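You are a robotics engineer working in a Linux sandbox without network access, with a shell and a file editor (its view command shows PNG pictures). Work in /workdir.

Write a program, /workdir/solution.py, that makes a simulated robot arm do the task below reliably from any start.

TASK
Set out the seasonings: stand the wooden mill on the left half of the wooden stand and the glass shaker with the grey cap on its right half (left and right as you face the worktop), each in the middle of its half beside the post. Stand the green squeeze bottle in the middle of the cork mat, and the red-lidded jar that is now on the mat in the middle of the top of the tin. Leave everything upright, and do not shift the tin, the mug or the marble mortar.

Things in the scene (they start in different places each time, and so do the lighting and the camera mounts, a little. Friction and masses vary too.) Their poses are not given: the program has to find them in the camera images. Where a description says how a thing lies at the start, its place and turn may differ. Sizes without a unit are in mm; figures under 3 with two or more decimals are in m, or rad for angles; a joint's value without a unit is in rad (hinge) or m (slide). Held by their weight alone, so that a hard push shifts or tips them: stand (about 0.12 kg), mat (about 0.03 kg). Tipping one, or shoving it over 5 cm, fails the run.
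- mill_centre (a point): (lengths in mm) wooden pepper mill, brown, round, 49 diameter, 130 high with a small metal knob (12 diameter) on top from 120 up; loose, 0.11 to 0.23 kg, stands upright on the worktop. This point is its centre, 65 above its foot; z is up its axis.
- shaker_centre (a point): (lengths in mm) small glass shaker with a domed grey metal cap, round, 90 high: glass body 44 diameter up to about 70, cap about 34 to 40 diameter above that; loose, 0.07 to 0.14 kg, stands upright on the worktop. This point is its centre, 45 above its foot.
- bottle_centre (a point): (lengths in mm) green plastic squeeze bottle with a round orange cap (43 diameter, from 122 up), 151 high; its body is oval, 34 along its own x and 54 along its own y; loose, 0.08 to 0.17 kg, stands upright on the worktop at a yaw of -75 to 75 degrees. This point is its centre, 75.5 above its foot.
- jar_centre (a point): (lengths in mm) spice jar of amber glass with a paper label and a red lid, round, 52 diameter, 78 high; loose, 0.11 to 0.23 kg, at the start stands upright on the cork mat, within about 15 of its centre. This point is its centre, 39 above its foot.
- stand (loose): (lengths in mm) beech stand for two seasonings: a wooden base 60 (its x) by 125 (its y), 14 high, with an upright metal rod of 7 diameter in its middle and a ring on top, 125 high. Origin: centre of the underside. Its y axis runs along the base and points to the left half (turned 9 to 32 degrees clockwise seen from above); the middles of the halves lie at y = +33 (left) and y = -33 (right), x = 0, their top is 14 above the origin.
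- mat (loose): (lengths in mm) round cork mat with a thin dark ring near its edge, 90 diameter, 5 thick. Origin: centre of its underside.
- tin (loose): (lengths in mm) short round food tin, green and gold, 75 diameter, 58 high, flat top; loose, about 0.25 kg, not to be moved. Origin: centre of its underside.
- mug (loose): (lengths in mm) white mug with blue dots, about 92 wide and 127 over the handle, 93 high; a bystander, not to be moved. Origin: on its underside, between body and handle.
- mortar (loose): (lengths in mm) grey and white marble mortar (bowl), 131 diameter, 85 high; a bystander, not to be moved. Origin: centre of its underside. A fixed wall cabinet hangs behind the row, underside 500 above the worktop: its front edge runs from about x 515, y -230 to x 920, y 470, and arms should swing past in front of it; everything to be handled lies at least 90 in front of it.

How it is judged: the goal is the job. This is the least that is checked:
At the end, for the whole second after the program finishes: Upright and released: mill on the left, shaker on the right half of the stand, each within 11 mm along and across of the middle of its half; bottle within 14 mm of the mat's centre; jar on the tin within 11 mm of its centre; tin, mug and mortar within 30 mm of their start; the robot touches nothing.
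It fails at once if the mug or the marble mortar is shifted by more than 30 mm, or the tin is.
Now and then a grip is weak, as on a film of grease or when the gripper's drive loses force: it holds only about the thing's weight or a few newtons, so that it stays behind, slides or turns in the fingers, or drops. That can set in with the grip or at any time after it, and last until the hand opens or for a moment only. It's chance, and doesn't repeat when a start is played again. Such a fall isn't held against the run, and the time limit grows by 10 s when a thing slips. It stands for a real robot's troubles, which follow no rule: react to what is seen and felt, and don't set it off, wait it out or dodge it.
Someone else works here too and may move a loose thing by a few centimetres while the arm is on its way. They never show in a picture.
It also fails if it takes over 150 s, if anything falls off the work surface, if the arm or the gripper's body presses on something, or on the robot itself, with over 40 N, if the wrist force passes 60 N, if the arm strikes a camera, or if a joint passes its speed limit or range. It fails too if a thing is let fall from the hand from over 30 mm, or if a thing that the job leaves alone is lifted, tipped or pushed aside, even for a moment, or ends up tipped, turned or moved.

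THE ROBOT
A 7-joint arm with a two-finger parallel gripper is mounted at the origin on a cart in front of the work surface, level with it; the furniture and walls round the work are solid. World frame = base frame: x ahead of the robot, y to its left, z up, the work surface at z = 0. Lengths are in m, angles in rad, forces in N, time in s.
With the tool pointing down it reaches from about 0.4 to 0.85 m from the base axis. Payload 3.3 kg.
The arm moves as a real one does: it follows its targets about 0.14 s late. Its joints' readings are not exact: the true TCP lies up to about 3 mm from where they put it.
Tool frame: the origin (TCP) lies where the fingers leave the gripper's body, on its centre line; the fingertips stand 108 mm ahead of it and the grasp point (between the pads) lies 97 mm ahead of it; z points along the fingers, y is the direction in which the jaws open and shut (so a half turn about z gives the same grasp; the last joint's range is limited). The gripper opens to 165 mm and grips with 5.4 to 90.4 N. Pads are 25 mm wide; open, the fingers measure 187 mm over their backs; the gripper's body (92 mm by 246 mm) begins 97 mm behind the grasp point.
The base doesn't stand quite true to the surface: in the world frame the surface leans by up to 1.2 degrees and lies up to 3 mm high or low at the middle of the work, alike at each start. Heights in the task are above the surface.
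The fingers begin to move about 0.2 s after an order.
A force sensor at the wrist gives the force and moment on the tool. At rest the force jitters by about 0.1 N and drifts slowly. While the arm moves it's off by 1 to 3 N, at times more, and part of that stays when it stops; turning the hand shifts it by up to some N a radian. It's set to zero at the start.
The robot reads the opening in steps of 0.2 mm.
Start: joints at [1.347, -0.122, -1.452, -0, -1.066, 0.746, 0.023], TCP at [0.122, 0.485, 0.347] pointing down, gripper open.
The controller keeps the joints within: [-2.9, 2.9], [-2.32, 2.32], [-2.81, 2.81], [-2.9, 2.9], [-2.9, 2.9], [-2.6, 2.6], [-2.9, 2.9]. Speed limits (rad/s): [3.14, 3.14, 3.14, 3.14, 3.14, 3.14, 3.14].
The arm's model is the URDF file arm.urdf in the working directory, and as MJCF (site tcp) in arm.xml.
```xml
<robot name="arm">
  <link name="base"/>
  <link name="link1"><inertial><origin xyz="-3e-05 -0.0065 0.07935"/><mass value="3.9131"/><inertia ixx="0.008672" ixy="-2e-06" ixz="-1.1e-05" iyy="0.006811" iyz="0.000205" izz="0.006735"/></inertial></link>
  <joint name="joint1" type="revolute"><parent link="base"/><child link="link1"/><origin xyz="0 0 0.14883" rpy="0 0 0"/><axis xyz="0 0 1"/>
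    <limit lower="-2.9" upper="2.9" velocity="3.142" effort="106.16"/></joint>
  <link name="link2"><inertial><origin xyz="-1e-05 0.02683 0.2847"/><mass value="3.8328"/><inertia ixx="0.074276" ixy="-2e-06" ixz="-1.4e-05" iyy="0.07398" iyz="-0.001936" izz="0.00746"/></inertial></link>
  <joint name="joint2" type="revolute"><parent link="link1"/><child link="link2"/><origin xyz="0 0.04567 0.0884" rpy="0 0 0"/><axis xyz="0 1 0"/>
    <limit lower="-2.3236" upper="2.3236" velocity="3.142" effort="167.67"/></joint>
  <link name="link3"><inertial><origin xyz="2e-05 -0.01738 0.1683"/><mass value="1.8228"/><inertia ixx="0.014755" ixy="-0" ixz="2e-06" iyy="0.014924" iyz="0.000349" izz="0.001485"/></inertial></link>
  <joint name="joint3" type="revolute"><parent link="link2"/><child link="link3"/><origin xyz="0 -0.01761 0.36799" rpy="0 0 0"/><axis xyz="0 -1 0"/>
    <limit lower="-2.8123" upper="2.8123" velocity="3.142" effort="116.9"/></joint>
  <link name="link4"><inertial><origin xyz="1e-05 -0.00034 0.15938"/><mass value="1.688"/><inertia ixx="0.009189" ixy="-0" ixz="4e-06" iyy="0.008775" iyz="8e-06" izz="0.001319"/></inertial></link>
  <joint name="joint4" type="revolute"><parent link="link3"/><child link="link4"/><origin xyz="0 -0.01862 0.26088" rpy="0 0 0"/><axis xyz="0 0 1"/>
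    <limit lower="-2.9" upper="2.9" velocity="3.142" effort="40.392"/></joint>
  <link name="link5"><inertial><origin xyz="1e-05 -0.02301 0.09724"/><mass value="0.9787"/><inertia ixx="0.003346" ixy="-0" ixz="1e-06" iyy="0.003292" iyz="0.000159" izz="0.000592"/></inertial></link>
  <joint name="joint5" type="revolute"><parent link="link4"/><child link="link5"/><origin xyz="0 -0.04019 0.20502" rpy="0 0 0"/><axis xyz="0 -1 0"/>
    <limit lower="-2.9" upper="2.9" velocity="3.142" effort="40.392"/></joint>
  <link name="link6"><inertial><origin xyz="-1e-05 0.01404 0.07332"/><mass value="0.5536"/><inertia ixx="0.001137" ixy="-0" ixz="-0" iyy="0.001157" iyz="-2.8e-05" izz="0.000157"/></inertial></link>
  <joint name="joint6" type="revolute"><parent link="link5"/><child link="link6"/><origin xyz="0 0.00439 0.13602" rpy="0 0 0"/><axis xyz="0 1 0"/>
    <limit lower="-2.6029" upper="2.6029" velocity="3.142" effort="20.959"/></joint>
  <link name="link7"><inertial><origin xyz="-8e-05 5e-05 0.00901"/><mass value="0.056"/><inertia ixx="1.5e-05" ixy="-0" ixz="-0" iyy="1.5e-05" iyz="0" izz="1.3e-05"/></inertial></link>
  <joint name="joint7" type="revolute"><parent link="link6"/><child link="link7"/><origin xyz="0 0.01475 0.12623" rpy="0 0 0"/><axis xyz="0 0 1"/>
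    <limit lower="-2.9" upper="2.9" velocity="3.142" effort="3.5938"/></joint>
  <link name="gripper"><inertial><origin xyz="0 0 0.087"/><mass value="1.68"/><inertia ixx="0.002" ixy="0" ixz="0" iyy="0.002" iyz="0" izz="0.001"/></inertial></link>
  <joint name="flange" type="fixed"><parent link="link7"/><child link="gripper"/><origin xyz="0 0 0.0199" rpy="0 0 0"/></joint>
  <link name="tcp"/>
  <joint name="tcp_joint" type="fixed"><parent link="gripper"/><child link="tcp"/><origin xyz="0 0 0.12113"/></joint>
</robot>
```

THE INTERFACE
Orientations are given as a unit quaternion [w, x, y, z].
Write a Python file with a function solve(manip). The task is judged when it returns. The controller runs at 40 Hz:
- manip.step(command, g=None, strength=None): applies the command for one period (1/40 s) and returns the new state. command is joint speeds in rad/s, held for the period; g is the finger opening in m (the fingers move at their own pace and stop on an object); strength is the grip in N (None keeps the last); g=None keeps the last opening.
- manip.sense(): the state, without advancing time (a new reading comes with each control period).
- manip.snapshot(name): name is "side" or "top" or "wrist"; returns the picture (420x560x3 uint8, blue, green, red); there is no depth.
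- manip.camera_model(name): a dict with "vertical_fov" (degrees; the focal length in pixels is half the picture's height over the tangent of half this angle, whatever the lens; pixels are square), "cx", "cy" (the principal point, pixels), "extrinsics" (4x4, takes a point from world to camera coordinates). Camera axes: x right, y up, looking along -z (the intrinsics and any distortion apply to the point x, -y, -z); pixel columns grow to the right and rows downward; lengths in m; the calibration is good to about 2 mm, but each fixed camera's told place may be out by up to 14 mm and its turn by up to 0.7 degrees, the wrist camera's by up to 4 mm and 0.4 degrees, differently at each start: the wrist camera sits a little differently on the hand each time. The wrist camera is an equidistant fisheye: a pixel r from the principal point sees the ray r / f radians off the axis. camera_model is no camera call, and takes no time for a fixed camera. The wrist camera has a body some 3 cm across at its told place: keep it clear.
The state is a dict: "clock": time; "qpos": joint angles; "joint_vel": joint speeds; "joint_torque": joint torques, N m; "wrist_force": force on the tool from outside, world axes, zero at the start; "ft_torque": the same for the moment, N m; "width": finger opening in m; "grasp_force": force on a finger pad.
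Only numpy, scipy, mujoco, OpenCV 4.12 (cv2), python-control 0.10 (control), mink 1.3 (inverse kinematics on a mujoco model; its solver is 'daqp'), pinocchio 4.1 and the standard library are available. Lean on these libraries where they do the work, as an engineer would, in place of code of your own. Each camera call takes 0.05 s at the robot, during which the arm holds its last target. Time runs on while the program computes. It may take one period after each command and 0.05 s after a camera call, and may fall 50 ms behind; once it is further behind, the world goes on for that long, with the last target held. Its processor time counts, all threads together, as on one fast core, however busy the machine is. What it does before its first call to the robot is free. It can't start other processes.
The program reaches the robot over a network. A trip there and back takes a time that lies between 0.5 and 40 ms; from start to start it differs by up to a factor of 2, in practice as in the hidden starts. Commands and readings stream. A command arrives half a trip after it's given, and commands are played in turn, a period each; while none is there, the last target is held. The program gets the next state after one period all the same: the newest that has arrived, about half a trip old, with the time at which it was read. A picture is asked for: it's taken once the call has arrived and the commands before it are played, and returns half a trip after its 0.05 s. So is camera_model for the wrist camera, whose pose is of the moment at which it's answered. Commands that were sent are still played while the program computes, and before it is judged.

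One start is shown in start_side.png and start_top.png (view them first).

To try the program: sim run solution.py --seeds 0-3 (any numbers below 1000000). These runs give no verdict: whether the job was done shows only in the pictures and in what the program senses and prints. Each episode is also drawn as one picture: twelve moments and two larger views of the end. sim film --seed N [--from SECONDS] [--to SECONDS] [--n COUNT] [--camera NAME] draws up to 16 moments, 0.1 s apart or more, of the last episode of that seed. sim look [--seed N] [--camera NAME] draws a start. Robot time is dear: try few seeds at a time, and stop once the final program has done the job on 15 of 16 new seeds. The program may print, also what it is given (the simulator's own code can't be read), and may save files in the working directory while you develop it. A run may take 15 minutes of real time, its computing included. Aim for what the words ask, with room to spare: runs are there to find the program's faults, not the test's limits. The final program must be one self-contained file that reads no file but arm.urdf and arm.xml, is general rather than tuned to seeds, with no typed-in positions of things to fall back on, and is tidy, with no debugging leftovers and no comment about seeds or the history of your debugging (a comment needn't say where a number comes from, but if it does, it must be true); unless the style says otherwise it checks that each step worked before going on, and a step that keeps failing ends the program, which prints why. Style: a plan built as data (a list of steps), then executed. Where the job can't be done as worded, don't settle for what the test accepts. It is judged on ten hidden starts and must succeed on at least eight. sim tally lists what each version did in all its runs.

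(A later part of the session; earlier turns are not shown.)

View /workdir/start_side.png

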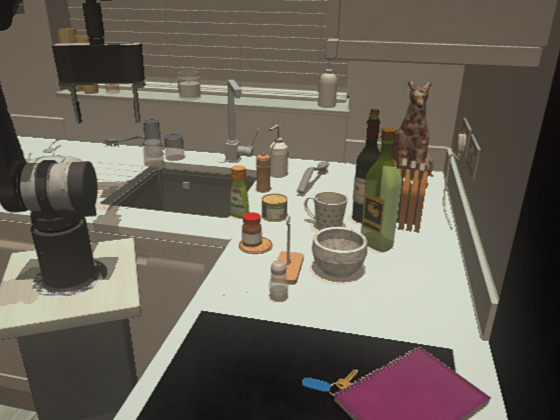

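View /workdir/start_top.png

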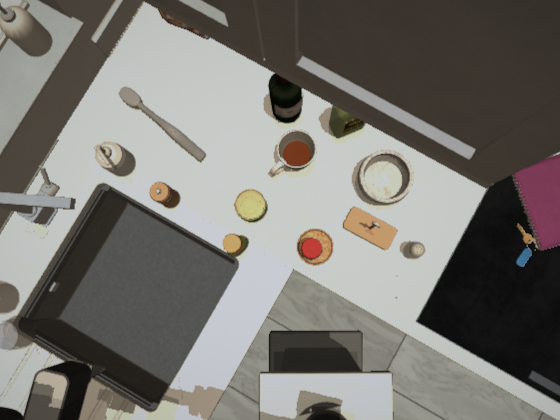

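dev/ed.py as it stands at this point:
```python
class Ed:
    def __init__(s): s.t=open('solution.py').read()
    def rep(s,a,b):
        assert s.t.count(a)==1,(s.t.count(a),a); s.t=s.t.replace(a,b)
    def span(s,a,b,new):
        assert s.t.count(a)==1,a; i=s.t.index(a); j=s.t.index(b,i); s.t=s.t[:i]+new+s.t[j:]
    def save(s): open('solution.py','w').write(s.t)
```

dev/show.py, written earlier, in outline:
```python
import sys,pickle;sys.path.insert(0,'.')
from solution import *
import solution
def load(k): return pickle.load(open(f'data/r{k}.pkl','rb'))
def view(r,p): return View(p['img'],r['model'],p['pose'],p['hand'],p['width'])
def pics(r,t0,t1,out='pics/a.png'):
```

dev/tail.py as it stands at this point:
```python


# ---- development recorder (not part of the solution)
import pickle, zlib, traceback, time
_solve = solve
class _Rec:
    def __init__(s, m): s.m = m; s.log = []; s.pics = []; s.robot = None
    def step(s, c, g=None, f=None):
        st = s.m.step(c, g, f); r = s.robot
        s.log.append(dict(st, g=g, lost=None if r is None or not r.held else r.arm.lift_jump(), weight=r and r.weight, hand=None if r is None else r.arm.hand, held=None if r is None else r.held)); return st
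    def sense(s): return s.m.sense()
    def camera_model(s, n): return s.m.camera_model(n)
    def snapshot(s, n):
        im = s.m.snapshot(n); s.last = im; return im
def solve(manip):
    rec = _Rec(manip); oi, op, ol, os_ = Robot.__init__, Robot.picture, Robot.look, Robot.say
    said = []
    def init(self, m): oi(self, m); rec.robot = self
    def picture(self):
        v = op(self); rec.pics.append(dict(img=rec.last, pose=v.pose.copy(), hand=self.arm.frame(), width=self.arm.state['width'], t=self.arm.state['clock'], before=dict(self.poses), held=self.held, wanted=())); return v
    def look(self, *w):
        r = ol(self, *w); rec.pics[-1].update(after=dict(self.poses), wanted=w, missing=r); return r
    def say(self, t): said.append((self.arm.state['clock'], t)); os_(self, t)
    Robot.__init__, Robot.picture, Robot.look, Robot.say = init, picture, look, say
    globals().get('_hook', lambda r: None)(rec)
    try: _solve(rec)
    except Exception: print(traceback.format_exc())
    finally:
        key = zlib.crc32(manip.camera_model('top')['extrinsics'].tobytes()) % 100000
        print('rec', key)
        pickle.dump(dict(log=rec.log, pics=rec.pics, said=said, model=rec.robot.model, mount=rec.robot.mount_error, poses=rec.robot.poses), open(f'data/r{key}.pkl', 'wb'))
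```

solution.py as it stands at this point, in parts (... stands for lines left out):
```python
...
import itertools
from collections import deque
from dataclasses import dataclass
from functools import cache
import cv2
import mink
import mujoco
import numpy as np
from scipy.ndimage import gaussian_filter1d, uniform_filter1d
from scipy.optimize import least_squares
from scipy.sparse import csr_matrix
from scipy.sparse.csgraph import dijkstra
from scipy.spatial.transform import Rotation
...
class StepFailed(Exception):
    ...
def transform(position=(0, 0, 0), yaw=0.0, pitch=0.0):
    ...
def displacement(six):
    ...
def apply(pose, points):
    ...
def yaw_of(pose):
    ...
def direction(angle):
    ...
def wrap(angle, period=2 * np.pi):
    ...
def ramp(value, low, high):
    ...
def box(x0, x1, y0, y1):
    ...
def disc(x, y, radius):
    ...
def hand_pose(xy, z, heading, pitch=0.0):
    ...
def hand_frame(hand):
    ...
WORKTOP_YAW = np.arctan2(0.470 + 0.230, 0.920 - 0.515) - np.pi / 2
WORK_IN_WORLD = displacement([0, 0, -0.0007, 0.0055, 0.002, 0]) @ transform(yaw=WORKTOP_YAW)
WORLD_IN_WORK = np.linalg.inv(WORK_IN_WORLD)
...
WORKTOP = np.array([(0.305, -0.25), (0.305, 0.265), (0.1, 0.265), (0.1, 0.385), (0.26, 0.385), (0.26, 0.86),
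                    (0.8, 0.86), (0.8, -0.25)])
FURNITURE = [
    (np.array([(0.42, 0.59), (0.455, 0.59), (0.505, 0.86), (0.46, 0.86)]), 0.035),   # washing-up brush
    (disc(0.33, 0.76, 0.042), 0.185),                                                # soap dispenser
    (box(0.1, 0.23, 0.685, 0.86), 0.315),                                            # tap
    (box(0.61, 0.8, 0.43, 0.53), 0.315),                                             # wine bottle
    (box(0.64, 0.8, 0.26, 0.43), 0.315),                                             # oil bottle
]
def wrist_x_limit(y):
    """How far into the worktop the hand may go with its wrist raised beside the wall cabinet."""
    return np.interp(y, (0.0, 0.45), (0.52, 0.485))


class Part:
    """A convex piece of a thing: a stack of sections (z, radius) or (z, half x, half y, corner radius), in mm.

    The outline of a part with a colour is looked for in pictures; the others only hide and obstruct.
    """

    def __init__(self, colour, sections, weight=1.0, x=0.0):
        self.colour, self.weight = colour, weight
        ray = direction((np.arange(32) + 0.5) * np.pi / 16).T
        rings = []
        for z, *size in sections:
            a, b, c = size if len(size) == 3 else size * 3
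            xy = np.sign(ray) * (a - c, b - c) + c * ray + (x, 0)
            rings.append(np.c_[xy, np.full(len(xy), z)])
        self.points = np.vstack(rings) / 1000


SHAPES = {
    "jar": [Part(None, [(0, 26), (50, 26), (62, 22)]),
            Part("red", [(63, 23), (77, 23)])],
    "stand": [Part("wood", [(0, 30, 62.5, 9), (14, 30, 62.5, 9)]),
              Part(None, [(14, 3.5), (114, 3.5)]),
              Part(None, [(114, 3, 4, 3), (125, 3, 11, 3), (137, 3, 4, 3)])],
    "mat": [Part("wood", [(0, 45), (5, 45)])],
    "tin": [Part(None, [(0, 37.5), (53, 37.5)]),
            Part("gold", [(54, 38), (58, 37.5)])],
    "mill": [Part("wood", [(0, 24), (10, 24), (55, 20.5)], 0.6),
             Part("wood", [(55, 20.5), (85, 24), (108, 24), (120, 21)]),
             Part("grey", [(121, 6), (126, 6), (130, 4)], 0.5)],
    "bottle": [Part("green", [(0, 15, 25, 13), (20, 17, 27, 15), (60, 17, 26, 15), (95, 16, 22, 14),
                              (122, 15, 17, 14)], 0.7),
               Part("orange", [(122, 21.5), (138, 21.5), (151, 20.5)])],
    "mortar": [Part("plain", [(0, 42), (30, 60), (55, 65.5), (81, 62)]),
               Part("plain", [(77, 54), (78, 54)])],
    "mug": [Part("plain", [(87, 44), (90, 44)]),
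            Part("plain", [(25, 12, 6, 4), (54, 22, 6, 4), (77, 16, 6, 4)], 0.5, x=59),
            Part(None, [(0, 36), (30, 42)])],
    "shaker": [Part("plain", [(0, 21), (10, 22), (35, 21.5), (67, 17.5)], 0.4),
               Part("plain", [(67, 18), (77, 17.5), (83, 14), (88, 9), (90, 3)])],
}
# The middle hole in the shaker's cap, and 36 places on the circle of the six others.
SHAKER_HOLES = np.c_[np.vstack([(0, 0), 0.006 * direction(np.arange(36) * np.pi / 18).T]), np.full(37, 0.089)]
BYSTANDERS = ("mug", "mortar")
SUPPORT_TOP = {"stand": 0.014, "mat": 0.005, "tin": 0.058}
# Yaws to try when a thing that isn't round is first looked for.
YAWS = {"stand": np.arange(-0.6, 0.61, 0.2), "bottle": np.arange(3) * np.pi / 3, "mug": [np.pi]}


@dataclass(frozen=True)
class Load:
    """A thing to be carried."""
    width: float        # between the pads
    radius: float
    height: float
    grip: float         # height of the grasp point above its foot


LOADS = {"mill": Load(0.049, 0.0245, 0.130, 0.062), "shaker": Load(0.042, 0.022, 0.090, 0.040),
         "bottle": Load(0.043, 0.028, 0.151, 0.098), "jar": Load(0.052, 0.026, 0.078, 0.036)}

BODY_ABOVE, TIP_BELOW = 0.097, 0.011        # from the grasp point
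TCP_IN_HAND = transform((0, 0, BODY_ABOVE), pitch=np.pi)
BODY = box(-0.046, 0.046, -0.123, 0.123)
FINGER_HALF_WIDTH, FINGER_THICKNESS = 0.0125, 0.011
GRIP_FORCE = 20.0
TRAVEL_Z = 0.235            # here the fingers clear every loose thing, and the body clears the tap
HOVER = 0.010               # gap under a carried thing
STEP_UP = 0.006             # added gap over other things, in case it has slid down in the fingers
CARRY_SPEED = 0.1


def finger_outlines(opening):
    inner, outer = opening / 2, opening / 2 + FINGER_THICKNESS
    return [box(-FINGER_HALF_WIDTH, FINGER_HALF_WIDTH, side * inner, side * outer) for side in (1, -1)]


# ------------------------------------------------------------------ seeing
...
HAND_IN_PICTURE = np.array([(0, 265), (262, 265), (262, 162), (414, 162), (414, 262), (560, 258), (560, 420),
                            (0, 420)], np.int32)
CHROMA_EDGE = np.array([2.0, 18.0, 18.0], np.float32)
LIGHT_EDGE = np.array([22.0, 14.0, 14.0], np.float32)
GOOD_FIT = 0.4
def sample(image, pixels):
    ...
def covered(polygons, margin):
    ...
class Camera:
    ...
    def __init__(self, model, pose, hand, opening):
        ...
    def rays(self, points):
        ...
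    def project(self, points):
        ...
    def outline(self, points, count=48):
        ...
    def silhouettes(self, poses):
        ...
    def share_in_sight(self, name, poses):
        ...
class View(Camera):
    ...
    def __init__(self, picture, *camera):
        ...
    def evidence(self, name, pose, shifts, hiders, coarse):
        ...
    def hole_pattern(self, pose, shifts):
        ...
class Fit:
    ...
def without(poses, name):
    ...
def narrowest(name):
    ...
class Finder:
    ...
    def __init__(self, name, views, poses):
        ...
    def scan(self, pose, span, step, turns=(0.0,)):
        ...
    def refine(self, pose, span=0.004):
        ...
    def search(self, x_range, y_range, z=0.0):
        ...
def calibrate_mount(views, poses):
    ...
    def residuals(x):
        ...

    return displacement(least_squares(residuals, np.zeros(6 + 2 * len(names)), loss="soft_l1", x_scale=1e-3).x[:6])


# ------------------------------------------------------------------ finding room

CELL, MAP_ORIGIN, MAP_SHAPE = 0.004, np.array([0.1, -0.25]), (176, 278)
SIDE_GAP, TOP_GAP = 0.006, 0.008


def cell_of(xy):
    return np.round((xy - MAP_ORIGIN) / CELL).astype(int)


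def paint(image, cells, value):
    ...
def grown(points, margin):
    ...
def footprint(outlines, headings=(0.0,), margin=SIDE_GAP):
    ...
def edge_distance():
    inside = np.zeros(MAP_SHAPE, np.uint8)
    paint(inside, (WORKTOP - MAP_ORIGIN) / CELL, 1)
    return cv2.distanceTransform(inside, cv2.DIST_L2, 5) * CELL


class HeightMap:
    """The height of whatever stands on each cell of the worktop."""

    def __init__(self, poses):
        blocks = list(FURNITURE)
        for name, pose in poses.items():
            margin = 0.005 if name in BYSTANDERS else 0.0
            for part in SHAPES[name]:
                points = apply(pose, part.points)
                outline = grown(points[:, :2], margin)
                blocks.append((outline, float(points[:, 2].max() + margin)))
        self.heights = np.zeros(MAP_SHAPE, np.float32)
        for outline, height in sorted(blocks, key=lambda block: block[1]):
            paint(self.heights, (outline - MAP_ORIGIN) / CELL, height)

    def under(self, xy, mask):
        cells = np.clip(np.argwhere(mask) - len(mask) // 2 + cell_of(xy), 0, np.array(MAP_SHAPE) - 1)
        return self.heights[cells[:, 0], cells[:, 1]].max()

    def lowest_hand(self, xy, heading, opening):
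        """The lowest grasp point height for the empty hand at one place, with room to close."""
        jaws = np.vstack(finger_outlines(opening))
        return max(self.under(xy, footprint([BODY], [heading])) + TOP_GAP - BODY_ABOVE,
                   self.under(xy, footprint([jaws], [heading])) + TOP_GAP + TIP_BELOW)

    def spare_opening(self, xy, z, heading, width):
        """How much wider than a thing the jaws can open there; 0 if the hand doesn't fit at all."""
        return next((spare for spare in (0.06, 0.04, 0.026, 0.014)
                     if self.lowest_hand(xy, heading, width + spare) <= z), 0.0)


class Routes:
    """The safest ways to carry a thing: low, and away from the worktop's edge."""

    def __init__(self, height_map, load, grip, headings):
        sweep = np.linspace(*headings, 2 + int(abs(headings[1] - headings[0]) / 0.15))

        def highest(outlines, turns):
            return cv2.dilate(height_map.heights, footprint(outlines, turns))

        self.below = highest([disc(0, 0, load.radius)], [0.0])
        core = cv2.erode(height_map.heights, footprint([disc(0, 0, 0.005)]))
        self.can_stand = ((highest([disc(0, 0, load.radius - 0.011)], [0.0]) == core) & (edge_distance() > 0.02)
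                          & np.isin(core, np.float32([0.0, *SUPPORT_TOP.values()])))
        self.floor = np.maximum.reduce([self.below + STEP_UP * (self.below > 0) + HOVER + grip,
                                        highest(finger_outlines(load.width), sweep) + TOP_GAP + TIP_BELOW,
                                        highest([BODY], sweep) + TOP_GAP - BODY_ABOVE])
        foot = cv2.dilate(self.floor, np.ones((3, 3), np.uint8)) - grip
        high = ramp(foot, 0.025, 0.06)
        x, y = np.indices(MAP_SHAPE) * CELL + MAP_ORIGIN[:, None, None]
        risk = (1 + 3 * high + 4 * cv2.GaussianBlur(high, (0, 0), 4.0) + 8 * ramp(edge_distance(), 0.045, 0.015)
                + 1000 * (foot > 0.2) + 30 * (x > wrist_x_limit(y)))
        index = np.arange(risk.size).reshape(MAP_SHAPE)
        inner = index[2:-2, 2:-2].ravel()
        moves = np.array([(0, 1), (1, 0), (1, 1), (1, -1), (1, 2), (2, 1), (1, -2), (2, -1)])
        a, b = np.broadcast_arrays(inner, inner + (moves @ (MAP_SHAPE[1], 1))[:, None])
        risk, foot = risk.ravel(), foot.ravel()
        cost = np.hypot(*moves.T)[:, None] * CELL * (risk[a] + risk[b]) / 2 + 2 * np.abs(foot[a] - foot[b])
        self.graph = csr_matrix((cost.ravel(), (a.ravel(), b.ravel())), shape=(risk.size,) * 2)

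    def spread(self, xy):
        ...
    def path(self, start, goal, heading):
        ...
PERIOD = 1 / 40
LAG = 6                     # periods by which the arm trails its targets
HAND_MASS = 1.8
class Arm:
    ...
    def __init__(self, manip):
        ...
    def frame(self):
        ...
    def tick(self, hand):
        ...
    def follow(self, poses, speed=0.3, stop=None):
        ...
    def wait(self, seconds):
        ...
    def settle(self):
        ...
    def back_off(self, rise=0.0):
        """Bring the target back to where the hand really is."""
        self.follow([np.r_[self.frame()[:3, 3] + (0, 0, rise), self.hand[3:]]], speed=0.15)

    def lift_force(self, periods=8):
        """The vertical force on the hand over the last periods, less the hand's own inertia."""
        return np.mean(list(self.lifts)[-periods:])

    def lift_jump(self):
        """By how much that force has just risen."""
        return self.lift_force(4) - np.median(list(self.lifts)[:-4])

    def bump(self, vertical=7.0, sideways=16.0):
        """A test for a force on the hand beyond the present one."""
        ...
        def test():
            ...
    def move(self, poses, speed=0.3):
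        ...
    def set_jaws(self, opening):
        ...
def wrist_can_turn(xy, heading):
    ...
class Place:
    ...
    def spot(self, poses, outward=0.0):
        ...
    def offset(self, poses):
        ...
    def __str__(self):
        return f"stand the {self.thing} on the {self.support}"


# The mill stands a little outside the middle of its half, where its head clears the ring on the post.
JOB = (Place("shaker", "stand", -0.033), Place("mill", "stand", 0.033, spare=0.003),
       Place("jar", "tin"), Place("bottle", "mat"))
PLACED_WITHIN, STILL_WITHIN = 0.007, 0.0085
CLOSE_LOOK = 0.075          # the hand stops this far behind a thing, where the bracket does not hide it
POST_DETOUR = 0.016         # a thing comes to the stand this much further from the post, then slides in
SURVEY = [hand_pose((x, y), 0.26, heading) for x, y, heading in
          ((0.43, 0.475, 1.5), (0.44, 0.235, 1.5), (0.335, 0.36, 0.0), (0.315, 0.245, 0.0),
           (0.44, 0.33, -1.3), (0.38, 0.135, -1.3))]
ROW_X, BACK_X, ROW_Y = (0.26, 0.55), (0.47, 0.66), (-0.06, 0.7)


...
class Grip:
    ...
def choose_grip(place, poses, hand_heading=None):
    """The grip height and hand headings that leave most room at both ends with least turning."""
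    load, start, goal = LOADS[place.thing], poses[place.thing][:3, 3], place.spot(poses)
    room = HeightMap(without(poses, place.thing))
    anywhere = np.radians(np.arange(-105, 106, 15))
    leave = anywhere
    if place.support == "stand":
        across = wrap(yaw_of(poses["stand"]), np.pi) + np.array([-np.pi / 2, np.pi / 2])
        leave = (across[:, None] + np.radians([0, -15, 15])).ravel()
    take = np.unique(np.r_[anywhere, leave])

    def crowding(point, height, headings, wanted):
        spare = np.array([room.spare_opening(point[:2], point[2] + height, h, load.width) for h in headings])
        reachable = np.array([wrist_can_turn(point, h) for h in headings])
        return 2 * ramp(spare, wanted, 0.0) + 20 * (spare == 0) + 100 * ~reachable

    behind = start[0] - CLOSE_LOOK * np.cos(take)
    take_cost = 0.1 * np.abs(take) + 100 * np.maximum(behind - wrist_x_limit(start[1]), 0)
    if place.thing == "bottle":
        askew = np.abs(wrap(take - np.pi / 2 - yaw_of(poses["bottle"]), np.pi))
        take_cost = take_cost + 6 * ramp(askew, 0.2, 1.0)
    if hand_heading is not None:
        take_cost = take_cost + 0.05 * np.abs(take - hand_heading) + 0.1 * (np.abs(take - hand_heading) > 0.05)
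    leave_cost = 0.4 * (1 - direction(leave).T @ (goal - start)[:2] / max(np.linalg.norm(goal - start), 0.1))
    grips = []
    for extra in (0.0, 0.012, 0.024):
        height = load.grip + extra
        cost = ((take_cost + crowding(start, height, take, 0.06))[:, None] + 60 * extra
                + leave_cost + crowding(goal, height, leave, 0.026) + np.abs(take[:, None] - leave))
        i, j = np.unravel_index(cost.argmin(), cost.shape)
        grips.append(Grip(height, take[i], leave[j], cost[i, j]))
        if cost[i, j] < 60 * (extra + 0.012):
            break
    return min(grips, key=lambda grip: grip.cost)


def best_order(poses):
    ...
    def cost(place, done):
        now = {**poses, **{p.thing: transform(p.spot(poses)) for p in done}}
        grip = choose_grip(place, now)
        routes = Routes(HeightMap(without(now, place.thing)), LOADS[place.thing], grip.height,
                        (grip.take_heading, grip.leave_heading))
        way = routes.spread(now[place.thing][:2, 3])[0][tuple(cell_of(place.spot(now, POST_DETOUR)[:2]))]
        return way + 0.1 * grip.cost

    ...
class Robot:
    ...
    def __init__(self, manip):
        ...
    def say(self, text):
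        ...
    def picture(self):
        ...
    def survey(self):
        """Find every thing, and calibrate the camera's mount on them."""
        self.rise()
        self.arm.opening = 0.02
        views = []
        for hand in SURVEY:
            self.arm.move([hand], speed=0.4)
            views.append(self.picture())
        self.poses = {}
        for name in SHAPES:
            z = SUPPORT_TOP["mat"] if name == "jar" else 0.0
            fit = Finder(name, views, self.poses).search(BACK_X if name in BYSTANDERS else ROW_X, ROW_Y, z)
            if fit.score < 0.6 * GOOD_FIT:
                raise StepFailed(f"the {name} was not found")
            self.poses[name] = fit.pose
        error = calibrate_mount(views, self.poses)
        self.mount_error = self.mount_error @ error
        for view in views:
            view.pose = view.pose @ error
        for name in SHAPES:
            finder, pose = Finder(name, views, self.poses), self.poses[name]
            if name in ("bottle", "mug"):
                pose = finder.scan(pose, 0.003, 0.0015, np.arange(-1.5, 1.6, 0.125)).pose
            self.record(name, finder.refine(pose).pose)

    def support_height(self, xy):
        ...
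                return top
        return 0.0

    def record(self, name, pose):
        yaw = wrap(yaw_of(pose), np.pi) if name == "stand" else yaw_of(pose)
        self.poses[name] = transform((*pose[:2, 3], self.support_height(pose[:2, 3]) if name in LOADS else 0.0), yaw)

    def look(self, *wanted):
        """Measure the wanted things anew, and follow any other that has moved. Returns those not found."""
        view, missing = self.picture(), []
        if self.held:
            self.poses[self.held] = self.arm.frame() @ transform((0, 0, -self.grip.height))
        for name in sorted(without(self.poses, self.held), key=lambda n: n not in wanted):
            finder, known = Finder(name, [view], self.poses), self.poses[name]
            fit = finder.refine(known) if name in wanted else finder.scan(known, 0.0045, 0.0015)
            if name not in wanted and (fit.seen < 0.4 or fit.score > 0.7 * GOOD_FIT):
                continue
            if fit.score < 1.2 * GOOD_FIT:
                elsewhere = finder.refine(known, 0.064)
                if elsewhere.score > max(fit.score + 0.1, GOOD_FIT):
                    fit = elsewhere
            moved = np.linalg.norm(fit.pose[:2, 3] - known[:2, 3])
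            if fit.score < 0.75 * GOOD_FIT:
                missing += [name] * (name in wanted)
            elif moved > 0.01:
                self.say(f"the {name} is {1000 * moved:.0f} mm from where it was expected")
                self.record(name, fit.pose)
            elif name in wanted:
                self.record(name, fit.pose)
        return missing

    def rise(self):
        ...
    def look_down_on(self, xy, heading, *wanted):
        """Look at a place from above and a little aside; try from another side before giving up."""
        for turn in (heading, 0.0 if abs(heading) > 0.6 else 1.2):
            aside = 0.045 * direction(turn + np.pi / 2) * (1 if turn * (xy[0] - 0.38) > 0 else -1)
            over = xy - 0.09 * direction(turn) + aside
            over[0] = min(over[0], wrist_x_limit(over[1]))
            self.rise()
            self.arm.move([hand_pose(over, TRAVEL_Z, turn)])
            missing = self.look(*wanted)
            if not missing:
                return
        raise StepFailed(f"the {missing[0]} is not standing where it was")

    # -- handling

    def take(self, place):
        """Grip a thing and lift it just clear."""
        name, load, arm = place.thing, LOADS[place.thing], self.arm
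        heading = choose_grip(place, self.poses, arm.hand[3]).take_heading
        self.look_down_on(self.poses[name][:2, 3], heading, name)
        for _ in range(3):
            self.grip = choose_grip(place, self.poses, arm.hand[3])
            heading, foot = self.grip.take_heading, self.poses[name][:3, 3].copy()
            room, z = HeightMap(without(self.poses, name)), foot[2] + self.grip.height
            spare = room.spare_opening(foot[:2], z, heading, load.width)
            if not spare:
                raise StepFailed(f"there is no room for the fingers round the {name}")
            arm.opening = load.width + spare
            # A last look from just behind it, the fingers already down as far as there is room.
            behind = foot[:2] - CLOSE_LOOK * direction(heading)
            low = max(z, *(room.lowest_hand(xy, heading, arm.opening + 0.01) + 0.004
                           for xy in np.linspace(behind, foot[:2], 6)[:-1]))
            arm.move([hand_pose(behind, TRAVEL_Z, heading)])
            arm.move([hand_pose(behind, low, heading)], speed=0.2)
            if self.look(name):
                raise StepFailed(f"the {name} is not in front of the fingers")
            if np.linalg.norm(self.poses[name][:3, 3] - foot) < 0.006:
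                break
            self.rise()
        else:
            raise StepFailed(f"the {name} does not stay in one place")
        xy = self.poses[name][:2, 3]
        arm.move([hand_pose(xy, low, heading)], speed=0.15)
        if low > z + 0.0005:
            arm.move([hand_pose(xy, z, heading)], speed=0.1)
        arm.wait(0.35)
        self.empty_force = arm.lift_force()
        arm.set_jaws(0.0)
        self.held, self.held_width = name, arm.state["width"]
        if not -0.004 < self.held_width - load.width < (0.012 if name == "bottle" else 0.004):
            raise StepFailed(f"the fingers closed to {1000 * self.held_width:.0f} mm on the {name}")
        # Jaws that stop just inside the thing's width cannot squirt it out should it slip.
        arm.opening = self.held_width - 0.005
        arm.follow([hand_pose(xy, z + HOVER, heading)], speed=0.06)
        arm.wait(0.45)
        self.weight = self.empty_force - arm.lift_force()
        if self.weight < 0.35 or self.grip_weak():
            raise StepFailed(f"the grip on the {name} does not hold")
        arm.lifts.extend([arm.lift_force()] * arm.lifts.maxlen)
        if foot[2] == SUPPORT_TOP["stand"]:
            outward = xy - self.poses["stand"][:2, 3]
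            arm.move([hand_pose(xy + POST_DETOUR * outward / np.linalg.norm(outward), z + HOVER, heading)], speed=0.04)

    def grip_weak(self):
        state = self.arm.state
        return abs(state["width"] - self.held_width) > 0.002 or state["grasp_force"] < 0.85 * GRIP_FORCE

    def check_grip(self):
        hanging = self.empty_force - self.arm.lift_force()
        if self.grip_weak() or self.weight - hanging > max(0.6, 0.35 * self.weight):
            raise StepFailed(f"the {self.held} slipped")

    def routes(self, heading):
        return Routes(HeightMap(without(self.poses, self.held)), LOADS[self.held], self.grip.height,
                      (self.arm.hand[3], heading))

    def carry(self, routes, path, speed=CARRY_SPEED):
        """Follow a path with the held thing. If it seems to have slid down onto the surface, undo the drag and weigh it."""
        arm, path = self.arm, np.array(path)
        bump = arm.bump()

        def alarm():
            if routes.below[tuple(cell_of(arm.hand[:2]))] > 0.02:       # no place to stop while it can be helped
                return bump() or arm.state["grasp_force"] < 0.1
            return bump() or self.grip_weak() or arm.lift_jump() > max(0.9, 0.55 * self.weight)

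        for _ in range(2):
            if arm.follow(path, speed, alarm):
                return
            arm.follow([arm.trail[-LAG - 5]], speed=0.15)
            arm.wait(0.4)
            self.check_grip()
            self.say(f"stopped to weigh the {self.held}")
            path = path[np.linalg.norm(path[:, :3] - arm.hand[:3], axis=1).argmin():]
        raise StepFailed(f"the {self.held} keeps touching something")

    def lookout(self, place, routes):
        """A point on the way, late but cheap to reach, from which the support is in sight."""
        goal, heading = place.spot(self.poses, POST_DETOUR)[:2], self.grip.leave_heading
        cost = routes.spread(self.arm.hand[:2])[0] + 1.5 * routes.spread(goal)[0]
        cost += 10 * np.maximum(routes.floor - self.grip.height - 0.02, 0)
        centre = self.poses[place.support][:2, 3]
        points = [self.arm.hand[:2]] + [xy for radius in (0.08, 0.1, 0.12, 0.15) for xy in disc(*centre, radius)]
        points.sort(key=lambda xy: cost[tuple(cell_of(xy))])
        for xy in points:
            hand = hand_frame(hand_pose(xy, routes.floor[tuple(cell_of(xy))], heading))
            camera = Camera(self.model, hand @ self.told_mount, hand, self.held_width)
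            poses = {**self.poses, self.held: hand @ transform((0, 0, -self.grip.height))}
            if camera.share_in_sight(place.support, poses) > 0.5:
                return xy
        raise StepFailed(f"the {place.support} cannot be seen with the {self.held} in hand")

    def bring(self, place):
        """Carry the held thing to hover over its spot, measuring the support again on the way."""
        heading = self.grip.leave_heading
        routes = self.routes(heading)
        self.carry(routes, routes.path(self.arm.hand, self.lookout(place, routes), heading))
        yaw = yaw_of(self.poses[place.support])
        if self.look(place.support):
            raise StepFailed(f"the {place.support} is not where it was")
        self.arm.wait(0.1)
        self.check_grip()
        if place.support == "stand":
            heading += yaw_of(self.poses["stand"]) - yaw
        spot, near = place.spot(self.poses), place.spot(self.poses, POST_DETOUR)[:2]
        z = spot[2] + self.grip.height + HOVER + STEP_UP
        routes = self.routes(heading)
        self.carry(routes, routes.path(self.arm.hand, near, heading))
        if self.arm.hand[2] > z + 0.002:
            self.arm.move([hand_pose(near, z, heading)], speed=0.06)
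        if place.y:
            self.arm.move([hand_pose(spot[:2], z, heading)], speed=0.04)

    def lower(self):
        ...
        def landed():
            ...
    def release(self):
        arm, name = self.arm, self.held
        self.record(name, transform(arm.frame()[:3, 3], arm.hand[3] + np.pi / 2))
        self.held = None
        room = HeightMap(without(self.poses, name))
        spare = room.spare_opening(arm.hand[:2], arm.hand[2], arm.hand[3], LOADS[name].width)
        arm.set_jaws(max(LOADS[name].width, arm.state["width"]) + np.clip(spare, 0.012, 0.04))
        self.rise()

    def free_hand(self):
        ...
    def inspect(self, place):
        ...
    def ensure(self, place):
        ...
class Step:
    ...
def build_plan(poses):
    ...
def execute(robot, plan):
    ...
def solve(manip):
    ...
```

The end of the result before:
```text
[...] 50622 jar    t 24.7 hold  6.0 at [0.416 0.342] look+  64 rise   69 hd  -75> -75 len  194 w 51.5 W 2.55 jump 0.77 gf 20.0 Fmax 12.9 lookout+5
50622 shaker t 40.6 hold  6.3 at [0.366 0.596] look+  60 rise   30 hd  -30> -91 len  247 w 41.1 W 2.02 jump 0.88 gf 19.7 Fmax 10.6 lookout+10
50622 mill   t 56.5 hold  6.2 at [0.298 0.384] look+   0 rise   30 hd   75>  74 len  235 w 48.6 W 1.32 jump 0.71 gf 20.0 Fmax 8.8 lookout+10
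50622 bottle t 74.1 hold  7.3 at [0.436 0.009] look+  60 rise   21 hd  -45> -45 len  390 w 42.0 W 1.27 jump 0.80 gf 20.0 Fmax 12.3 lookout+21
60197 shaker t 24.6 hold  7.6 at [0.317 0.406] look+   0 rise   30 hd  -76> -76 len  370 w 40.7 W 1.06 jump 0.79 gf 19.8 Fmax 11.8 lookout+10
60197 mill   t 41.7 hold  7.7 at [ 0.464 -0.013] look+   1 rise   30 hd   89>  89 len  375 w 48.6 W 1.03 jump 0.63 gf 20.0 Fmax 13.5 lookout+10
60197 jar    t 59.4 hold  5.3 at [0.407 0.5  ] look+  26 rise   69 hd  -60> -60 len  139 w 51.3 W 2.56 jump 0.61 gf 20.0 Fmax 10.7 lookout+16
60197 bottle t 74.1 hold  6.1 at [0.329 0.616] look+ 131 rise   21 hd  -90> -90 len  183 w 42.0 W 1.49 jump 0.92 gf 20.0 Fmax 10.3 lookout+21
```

```bash
cd /workdir; python - <<'E'
import sys;sys.path.insert(0,'dev')
from ed import Ed
e=Ed()
e.span('    width: float        # between','BODY_ABOVE, TIP','''    width: float
    widths: tuple       # least and greatest opening of a proper grip
    radius: float
    grip: float         # height of the grasp point above its foot


LOADS = {"mill": Load(0.049, (0.0465, 0.052), 0.0245, 0.062), "shaker": Load(0.042, (0.034, 0.046), 0.022, 0.040),
         "bottle": Load(0.043, (0.0395, 0.056), 0.028, 0.098), "jar": Load(0.052, (0.046, 0.055), 0.026, 0.036)}

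''')
e.rep('if not -0.004 < self.held_width - load.width < (0.012 if name == "bottle" else 0.004):','if not load.widths[0] < self.held_width < load.widths[1]:')
e.rep('0.85 * GRIP_FORCE','0.93 * GRIP_FORCE')
e.span('    def check_grip(self):','    def routes(','''    def check_grip(self, usual_lift):
        if self.grip_weak() or self.arm.lift_force() - usual_lift > max(0.65, 0.35 * self.weight):
            raise StepFailed(f"the {self.held} slipped")

''')
e.span('    def lift_jump(self):','    def bump','''    def usual_lift(self):
        """That force as it was over the second before."""
        return np.median(list(self.lifts)[:-4])

''')
e.span('    def carry(self, routes','    def lookout','''    def carry(self, routes, path):
        """Follow a path with the held thing. If it seems to touch down, undo the drag and weigh it."""
        arm, bump = self.arm, self.arm.bump()

        def alarm():
            if routes.below[tuple(cell_of(arm.hand[:2]))] > 0.02:       # over something tall it is safer to go on
                return bump() or arm.state["grasp_force"] < 0.1
            return bump() or self.grip_weak() or arm.lift_force(4) - arm.usual_lift() > max(1.0, 0.55 * self.weight)

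        for _ in range(2):
            if arm.follow(path, CARRY_SPEED, alarm):
                return
            usual = arm.usual_lift()
            arm.follow([arm.trail[-LAG - 5]], speed=0.15)
            if max(arm.lifts) - usual > 3.0:
                break
            arm.wait(0.4)
            self.check_grip(usual)
            self.say(f"stopped to weigh the {self.held}")
            path = path[np.linalg.norm(path[:, :3] - arm.hand[:3], axis=1).argmin():]
        raise StepFailed(f"the {self.held} slid down or touched something")

''')
e.rep('''        yaw = yaw_of(self.poses[place.support])
''','''        yaw, usual = yaw_of(self.poses[place.support]), self.arm.usual_lift()
''')
e.rep('''        self.arm.wait(0.1)
        self.check_grip()''','''        self.arm.wait(0.2)
        self.check_grip(usual)''')
# wary maps
e.rep('''    """The height of whatever stands on each cell of the worktop."""

    def __init__(self, poses):
        blocks = list(FURNITURE)
''','''    """The height of whatever stands on each cell of the worktop.

    With slack, the seasonings that stand free on it count as that much wider, since someone may shift them.
    """

    def __init__(self, poses, slack=0.0):
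        blocks = list(FURNITURE)
''')
e.rep('''                outline = grown(points[:, :2], margin)
''','''                outline = grown(points[:, :2], margin + slack * (name in LOADS and pose[2, 3] == 0))
''')
e.rep('SIDE_GAP, TOP_GAP = 0.006, 0.008','SIDE_GAP, TOP_GAP, SLACK = 0.006, 0.008, 0.03')
e.rep('''    def __init__(self, height_map, load, grip, headings):
''','''    def __init__(self, poses, name, grip, headings):
        load, heights = LOADS[name], HeightMap(without(poses, name)).heights
''')
e.rep('cv2.dilate(height_map.heights,','cv2.dilate(heights,')
e.rep('cv2.erode(height_map.heights,','cv2.erode(heights,')
e.span('        risk = (1 + 3 * high','        index =','''        shifted = HeightMap(without(poses, name), SLACK).heights - heights
        exposed = cv2.dilate(shifted, footprint([disc(0, 0, load.radius + 0.006)])) > 0
        risk = (1 + 3 * high + 4 * cv2.GaussianBlur(high, (0, 0), 4.0) + 2 * exposed
                + 8 * ramp(edge_distance(), 0.045, 0.015) + 30 * (x > wrist_x_limit(y)) + 1000 * (foot > 0.2))
''')
e.rep('''        routes = Routes(HeightMap(without(now, place.thing)), LOADS[place.thing], grip.height,
                        (grip.take_heading, grip.leave_heading))''','''        routes = Routes(now, place.thing, grip.height, (grip.take_heading, grip.leave_heading))''')
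e.rep('''        return Routes(HeightMap(without(self.poses, self.held)), LOADS[self.held], self.grip.height,
                      (self.arm.hand[3], heading))''','''        return Routes(self.poses, self.held, self.grip.height, (self.arm.hand[3], heading))''')
e.rep('''    def spare_opening(''','''    def lowest_approach(self, xy, heading, opening):
        """The lowest height at which the open hand can come up to xy from CLOSE_LOOK behind it."""
        return 0.004 + max(self.lowest_hand(xy - back * direction(heading), heading, opening + 0.01)
                           for back in np.linspace(0.015, CLOSE_LOOK, 4))

    def spare_opening(''')
e.rep('CLOSE_LOOK = 0.075          # the hand stops this far behind a thing, where the bracket does not hide it\n','')
e.rep('CARRY_SPEED = 0.1\n','CARRY_SPEED = 0.1\nCLOSE_LOOK = 0.075          # the hand stops this far behind a thing, where the bracket does not hide it\n')
e.rep('''    if place.thing == "bottle":
        askew''','''    last_look = np.array([room.lowest_approach(start[:2], h, load.width + 0.06) for h in take])
    take_cost = take_cost + 12 * np.maximum(last_look - start[2] - load.grip - 0.06, 0)
    if place.thing == "bottle":
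        askew''')
e.rep('+ np.abs(take[:, None] - leave))','+ 0.7 * np.abs(take[:, None] - leave))')
e.span('            low = max(z, *(room','            arm.move([hand_pose(behind, TRAVEL_Z','''            wary = HeightMap(without(self.poses, name), SLACK)
            low = np.clip(wary.lowest_approach(foot[:2], heading, arm.opening), z, TRAVEL_Z)
''')
e.rep('''            if np.linalg.norm(self.poses[name][:3, 3] - foot) < 0.006:
                break
''','''            room = HeightMap(without(self.poses, name))
            if (np.linalg.norm(self.poses[name][:3, 3] - foot) < 0.006
                    and room.lowest_hand(foot[:2], heading, arm.opening) <= z):
                break
''')
e.rep('raise StepFailed(f"the {name} does not stay in one place")','raise StepFailed(f"the {name} or its neighbours do not stay in one place")')
e.span('            aside = 0.045','            self.rise()\n            self.arm.move([hand_pose(over','''            room = HeightMap(self.poses)
            over = min((xy - 0.09 * direction(turn) + aside * direction(turn + np.pi / 2) for aside in (-0.045, 0.045)),
                       key=lambda p: (room.lowest_hand(p, turn, 0.13) > TRAVEL_Z, round(abs(p[0] - 0.36), 2)))
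            over[0] = min(over[0], wrist_x_limit(over[1]))
''')
e.rep('''                elsewhere = finder.refine(known, 0.064)
''','''                elsewhere = self.find_near(finder, known)
''')
e.rep('''    def look(self, *wanted):''','''    def find_near(self, finder, known):
        """The best fit around a thing's known place, on any level that it could be standing on there."""
        if finder.name not in LOADS:
            return finder.refine(known, 0.064)
        levels = {self.support_height(xy) for xy in [known[:2, 3], *disc(*known[:2, 3], 0.05)]}
        fits = [finder.refine(transform((*known[:2, 3], z), yaw_of(known)), 0.072) for z in levels]
        return max(fits, key=lambda f: f.score - 0.3 * (self.support_height(f.pose[:2, 3]) != f.pose[2, 3]))

    def look(self, *wanted):''')
e.save()
E
sed -i 's/r.arm.lift_jump()/r.arm.lift_force(4)-r.arm.usual_lift()/' dev/tail.py
cat > dev/plans.py <<'E'
import sys,time;sys.path.insert(0,'dev')
from show import *
for k in sys.argv[1:]:
    r=load(k);now=dict([p for p in r['pics'] if 'after' in p][0]['before']);t=time.time();o=best_order(now);s=f'{k} {time.time()-t:.1f}s'
    for p in o:
        g=choose_grip(p,now);low=HeightMap(without(now,p.thing),SLACK).lowest_approach(now[p.thing][:2,3],g.take_heading,.11)
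        s+=f' | {p.thing} {np.degrees(g.take_heading):.0f}>{np.degrees(g.leave_heading):.0f} c{g.cost:.1f} low{low*1e3:.0f}';now[p.thing]=transform(p.spot(now))
    print(s)
E
OMP_NUM_THREADS=1 python dev/plans.py 72780 85050 83505 13810 99907 76272 8939 68075 50622 60197
```

```text
72780 1.1s | mill -75>-93 c0.4 low23 | jar -105>-105 c0.2 low113 | bottle -15>-15 c0.5 low52 | shaker -60>-93 c0.5 low100
85050 1.1s | shaker -60>-72 c0.4 low153 | mill -72>-72 c0.1 low28 | jar -75>-75 c0.2 low58 | bottle 75>75 c0.2 low23
83505 1.3s | jar 75>75 c0.2 low153 | bottle 45>45 c0.6 low50 | shaker -30>-91 c0.8 low100 | mill 74>74 c0.1 low23
13810 1.2s | jar -90>-90 c0.2 low143 | bottle 30>30 c0.1 low23 | mill 69>69 c0.8 low71 | shaker 84>84 c0.2 low23
99907 1.0s | mill -92>-92 c0.3 low100 | jar 30>30 c0.3 low113 | bottle -75>-75 c0.1 low52 | shaker 88>88 c0.2 low23
76272 1.2s | jar 60>60 c0.1 low52 | mill -87>-87 c22.2 low23 | shaker 78>78 c0.9 low50 | bottle 0>0 c0.5 low23
8939 1.0s | shaker 79>79 c0.3 low23 | jar 75>75 c0.2 low66 | mill -90>-86 c0.2 low100 | bottle -75>-75 c0.4 low23
68075 1.0s | shaker 92>92 c0.2 low23 | mill -88>-88 c0.3 low28 | jar -90>-90 c0.2 low174 | bottle -45>-45 c0.7 low208
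50622 1.3s | jar -75>-75 c0.2 low153 | shaker -30>-91 c1.7 low100 | mill 74>74 c0.2 low28 | bottle 105>105 c0.5 low23
60197 1.2s | shaker -76>-76 c0.1 low28 | mill 89>89 c0.2 low23 | jar -60>-60 c0.2 low174 | bottle 90>90 c4.2 low28
```

```bash
cd /workdir; python - <<'E'
import sys;sys.path.insert(0,'dev')
from ed import Ed
e=Ed()
e.rep('def lowest_hand(self, xy, heading, opening):','def lowest_hand(self, xy, heading, opening, gap=SIDE_GAP):')
e.rep('footprint([jaws], [heading]))','footprint([jaws], [heading], gap))')
e.span('        return next((spare for','\n\nclass Routes','''        options = [(0.06, SIDE_GAP), (0.04, SIDE_GAP), (0.026, SIDE_GAP), (0.014, SIDE_GAP), (0.01, 0.001)]
        return next((spare for spare, gap in options if self.lowest_hand(xy, heading, width + spare, gap) <= z), 0.0)
''')
e.rep('np.clip(spare, 0.012, 0.04)','np.clip(spare, 0.01, 0.04)')
e.span('    def take(self, place):','        arm.wait(0.35)','''    def approach(self, place):
        """Bring the open fingers round a thing, looking on the way down. Returns False if something has moved."""
        name, arm = place.thing, self.arm
        self.rise()
        self.grip = choose_grip(place, self.poses, arm.hand[3])
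        heading, foot, width = self.grip.take_heading, self.poses[name][:3, 3], LOADS[name].width
        z = foot[2] + self.grip.height

        def room(slack=0.0):
            return HeightMap(without(self.poses, name), slack)

        spare = room().spare_opening(foot[:2], z, heading, width)
        if not spare:
            raise StepFailed(f"there is no room for the fingers round the {name}")
        arm.opening = width + spare
        behind = foot[:2] - CLOSE_LOOK * direction(heading)
        arm.move([hand_pose(behind, TRAVEL_Z, heading)])
        for slack in (SLACK, 0.0):
            low = np.clip(room(slack).lowest_approach(foot[:2], heading, arm.opening), z, TRAVEL_Z)
            if slack or low < arm.hand[2] - 0.03:
                arm.move([hand_pose(behind, low, heading)], speed=0.2)
                if self.look(name):
                    raise StepFailed(f"the {name} is not in front of the fingers")
                if (np.linalg.norm(self.poses[name][:3, 3] - foot) > 0.006
                        or room().spare_opening(foot[:2], z, heading, width) < spare):
                    return False
        xy = self.poses[name][:2, 3]
        arm.move([hand_pose(xy, arm.hand[2], heading)], speed=0.15)
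        if arm.hand[2] > z + 0.0005:
            arm.move([hand_pose(xy, z, heading)], speed=0.1)
        return True

    def take(self, place):
        """Grip a thing and lift it just clear."""
        name, load, arm = place.thing, LOADS[place.thing], self.arm
        self.look_down_on(self.poses[name][:2, 3], choose_grip(place, self.poses, arm.hand[3]).take_heading, name)
        if not any(self.approach(place) for _ in range(3)):
            raise StepFailed(f"the {name} or its neighbours do not stay in one place")
        xy, (z, heading) = arm.hand[:2], arm.hand[2:4]
''')
e.rep('if foot[2] == SUPPORT_TOP["stand"]:','if self.support_height(xy) == SUPPORT_TOP["stand"]:')
e.save()
E
cat > /tmp/d.py <<'E'
import sys,time;sys.path.insert(0,'dev')
from show import *
r=load('60197');now=dict([p for p in r['pics'] if 'after' in p][0]['before'])
for p in JOB[:3]: now[p.thing]=transform(p.spot(now))
print({n:x[:2,3] for n,x in now.items()},np.degrees(yaw_of(now['bottle'])),np.degrees(yaw_of(r['pics'][-8]['before']['bottle'])))
room=HeightMap(without(now,'bottle'))
for h in np.radians(np.arange(-105,106,15)): print(np.degrees(h).round(),room.spare_opening(now['bottle'][:2,3],.098,h,.043),room.spare_opening(now['mat'][:2,3],.103,h,.043),room.lowest_approach(now['bottle'][:2,3],h,.1),wrist_can_turn(now['bottle'][:2,3],h))
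E
python /tmp/d.py;OMP_NUM_THREADS=1 python dev/plans.py 76272 60197
```

```text
{'jar': array([0.424, 0.363]), 'stand': array([0.425, 0.171]), 'mat': array([0.407, 0.51 ]), 'tin': array([0.424, 0.363]), 'mill': array([0.425, 0.207]), 'bottle': array([0.329, 0.615]), 'mortar': array([0.562, 0.223]), 'mug': array([0.568, 0.393]), 'shaker': array([0.424, 0.138])} 142.91831180523292 142.91831180523292
-105.0 0.0 0.06 0.22999997 False
-90.0 0.06 0.06 0.22999997 True
-75.0 0.06 0.06 0.22999997 True
-60.0 0.06 0.06 0.22999997 True
-45.0 0.06 0.06 0.22999997 True
-30.0 0.06 0.06 0.22999997 True
-15.0 0.06 0.06 0.22999997 True
0.0 0.06 0.06 0.22999997 True
15.0 0.06 0.06 0.22999997 True
30.0 0.0 0.06 0.22999997 True
45.0 0.0 0.06 0.22999997 True
60.0 0.0 0.06 0.22999997 True
75.0 0.0 0.06 0.22999997 True
90.0 0.06 0.06 0.028 True
105.0 0.06 0.06 0.028 True
76272 1.4s | jar 60>60 c0.1 low52 | mill -87>-87 c1.5 low23 | shaker 78>78 c0.9 low50 | bottle 0>0 c0.5 low23
60197 1.1s | shaker -76>-76 c0.1 low28 | mill 89>89 c0.2 low23 | jar -60>-60 c0.2 low174 | bottle 90>90 c4.2 low28
```

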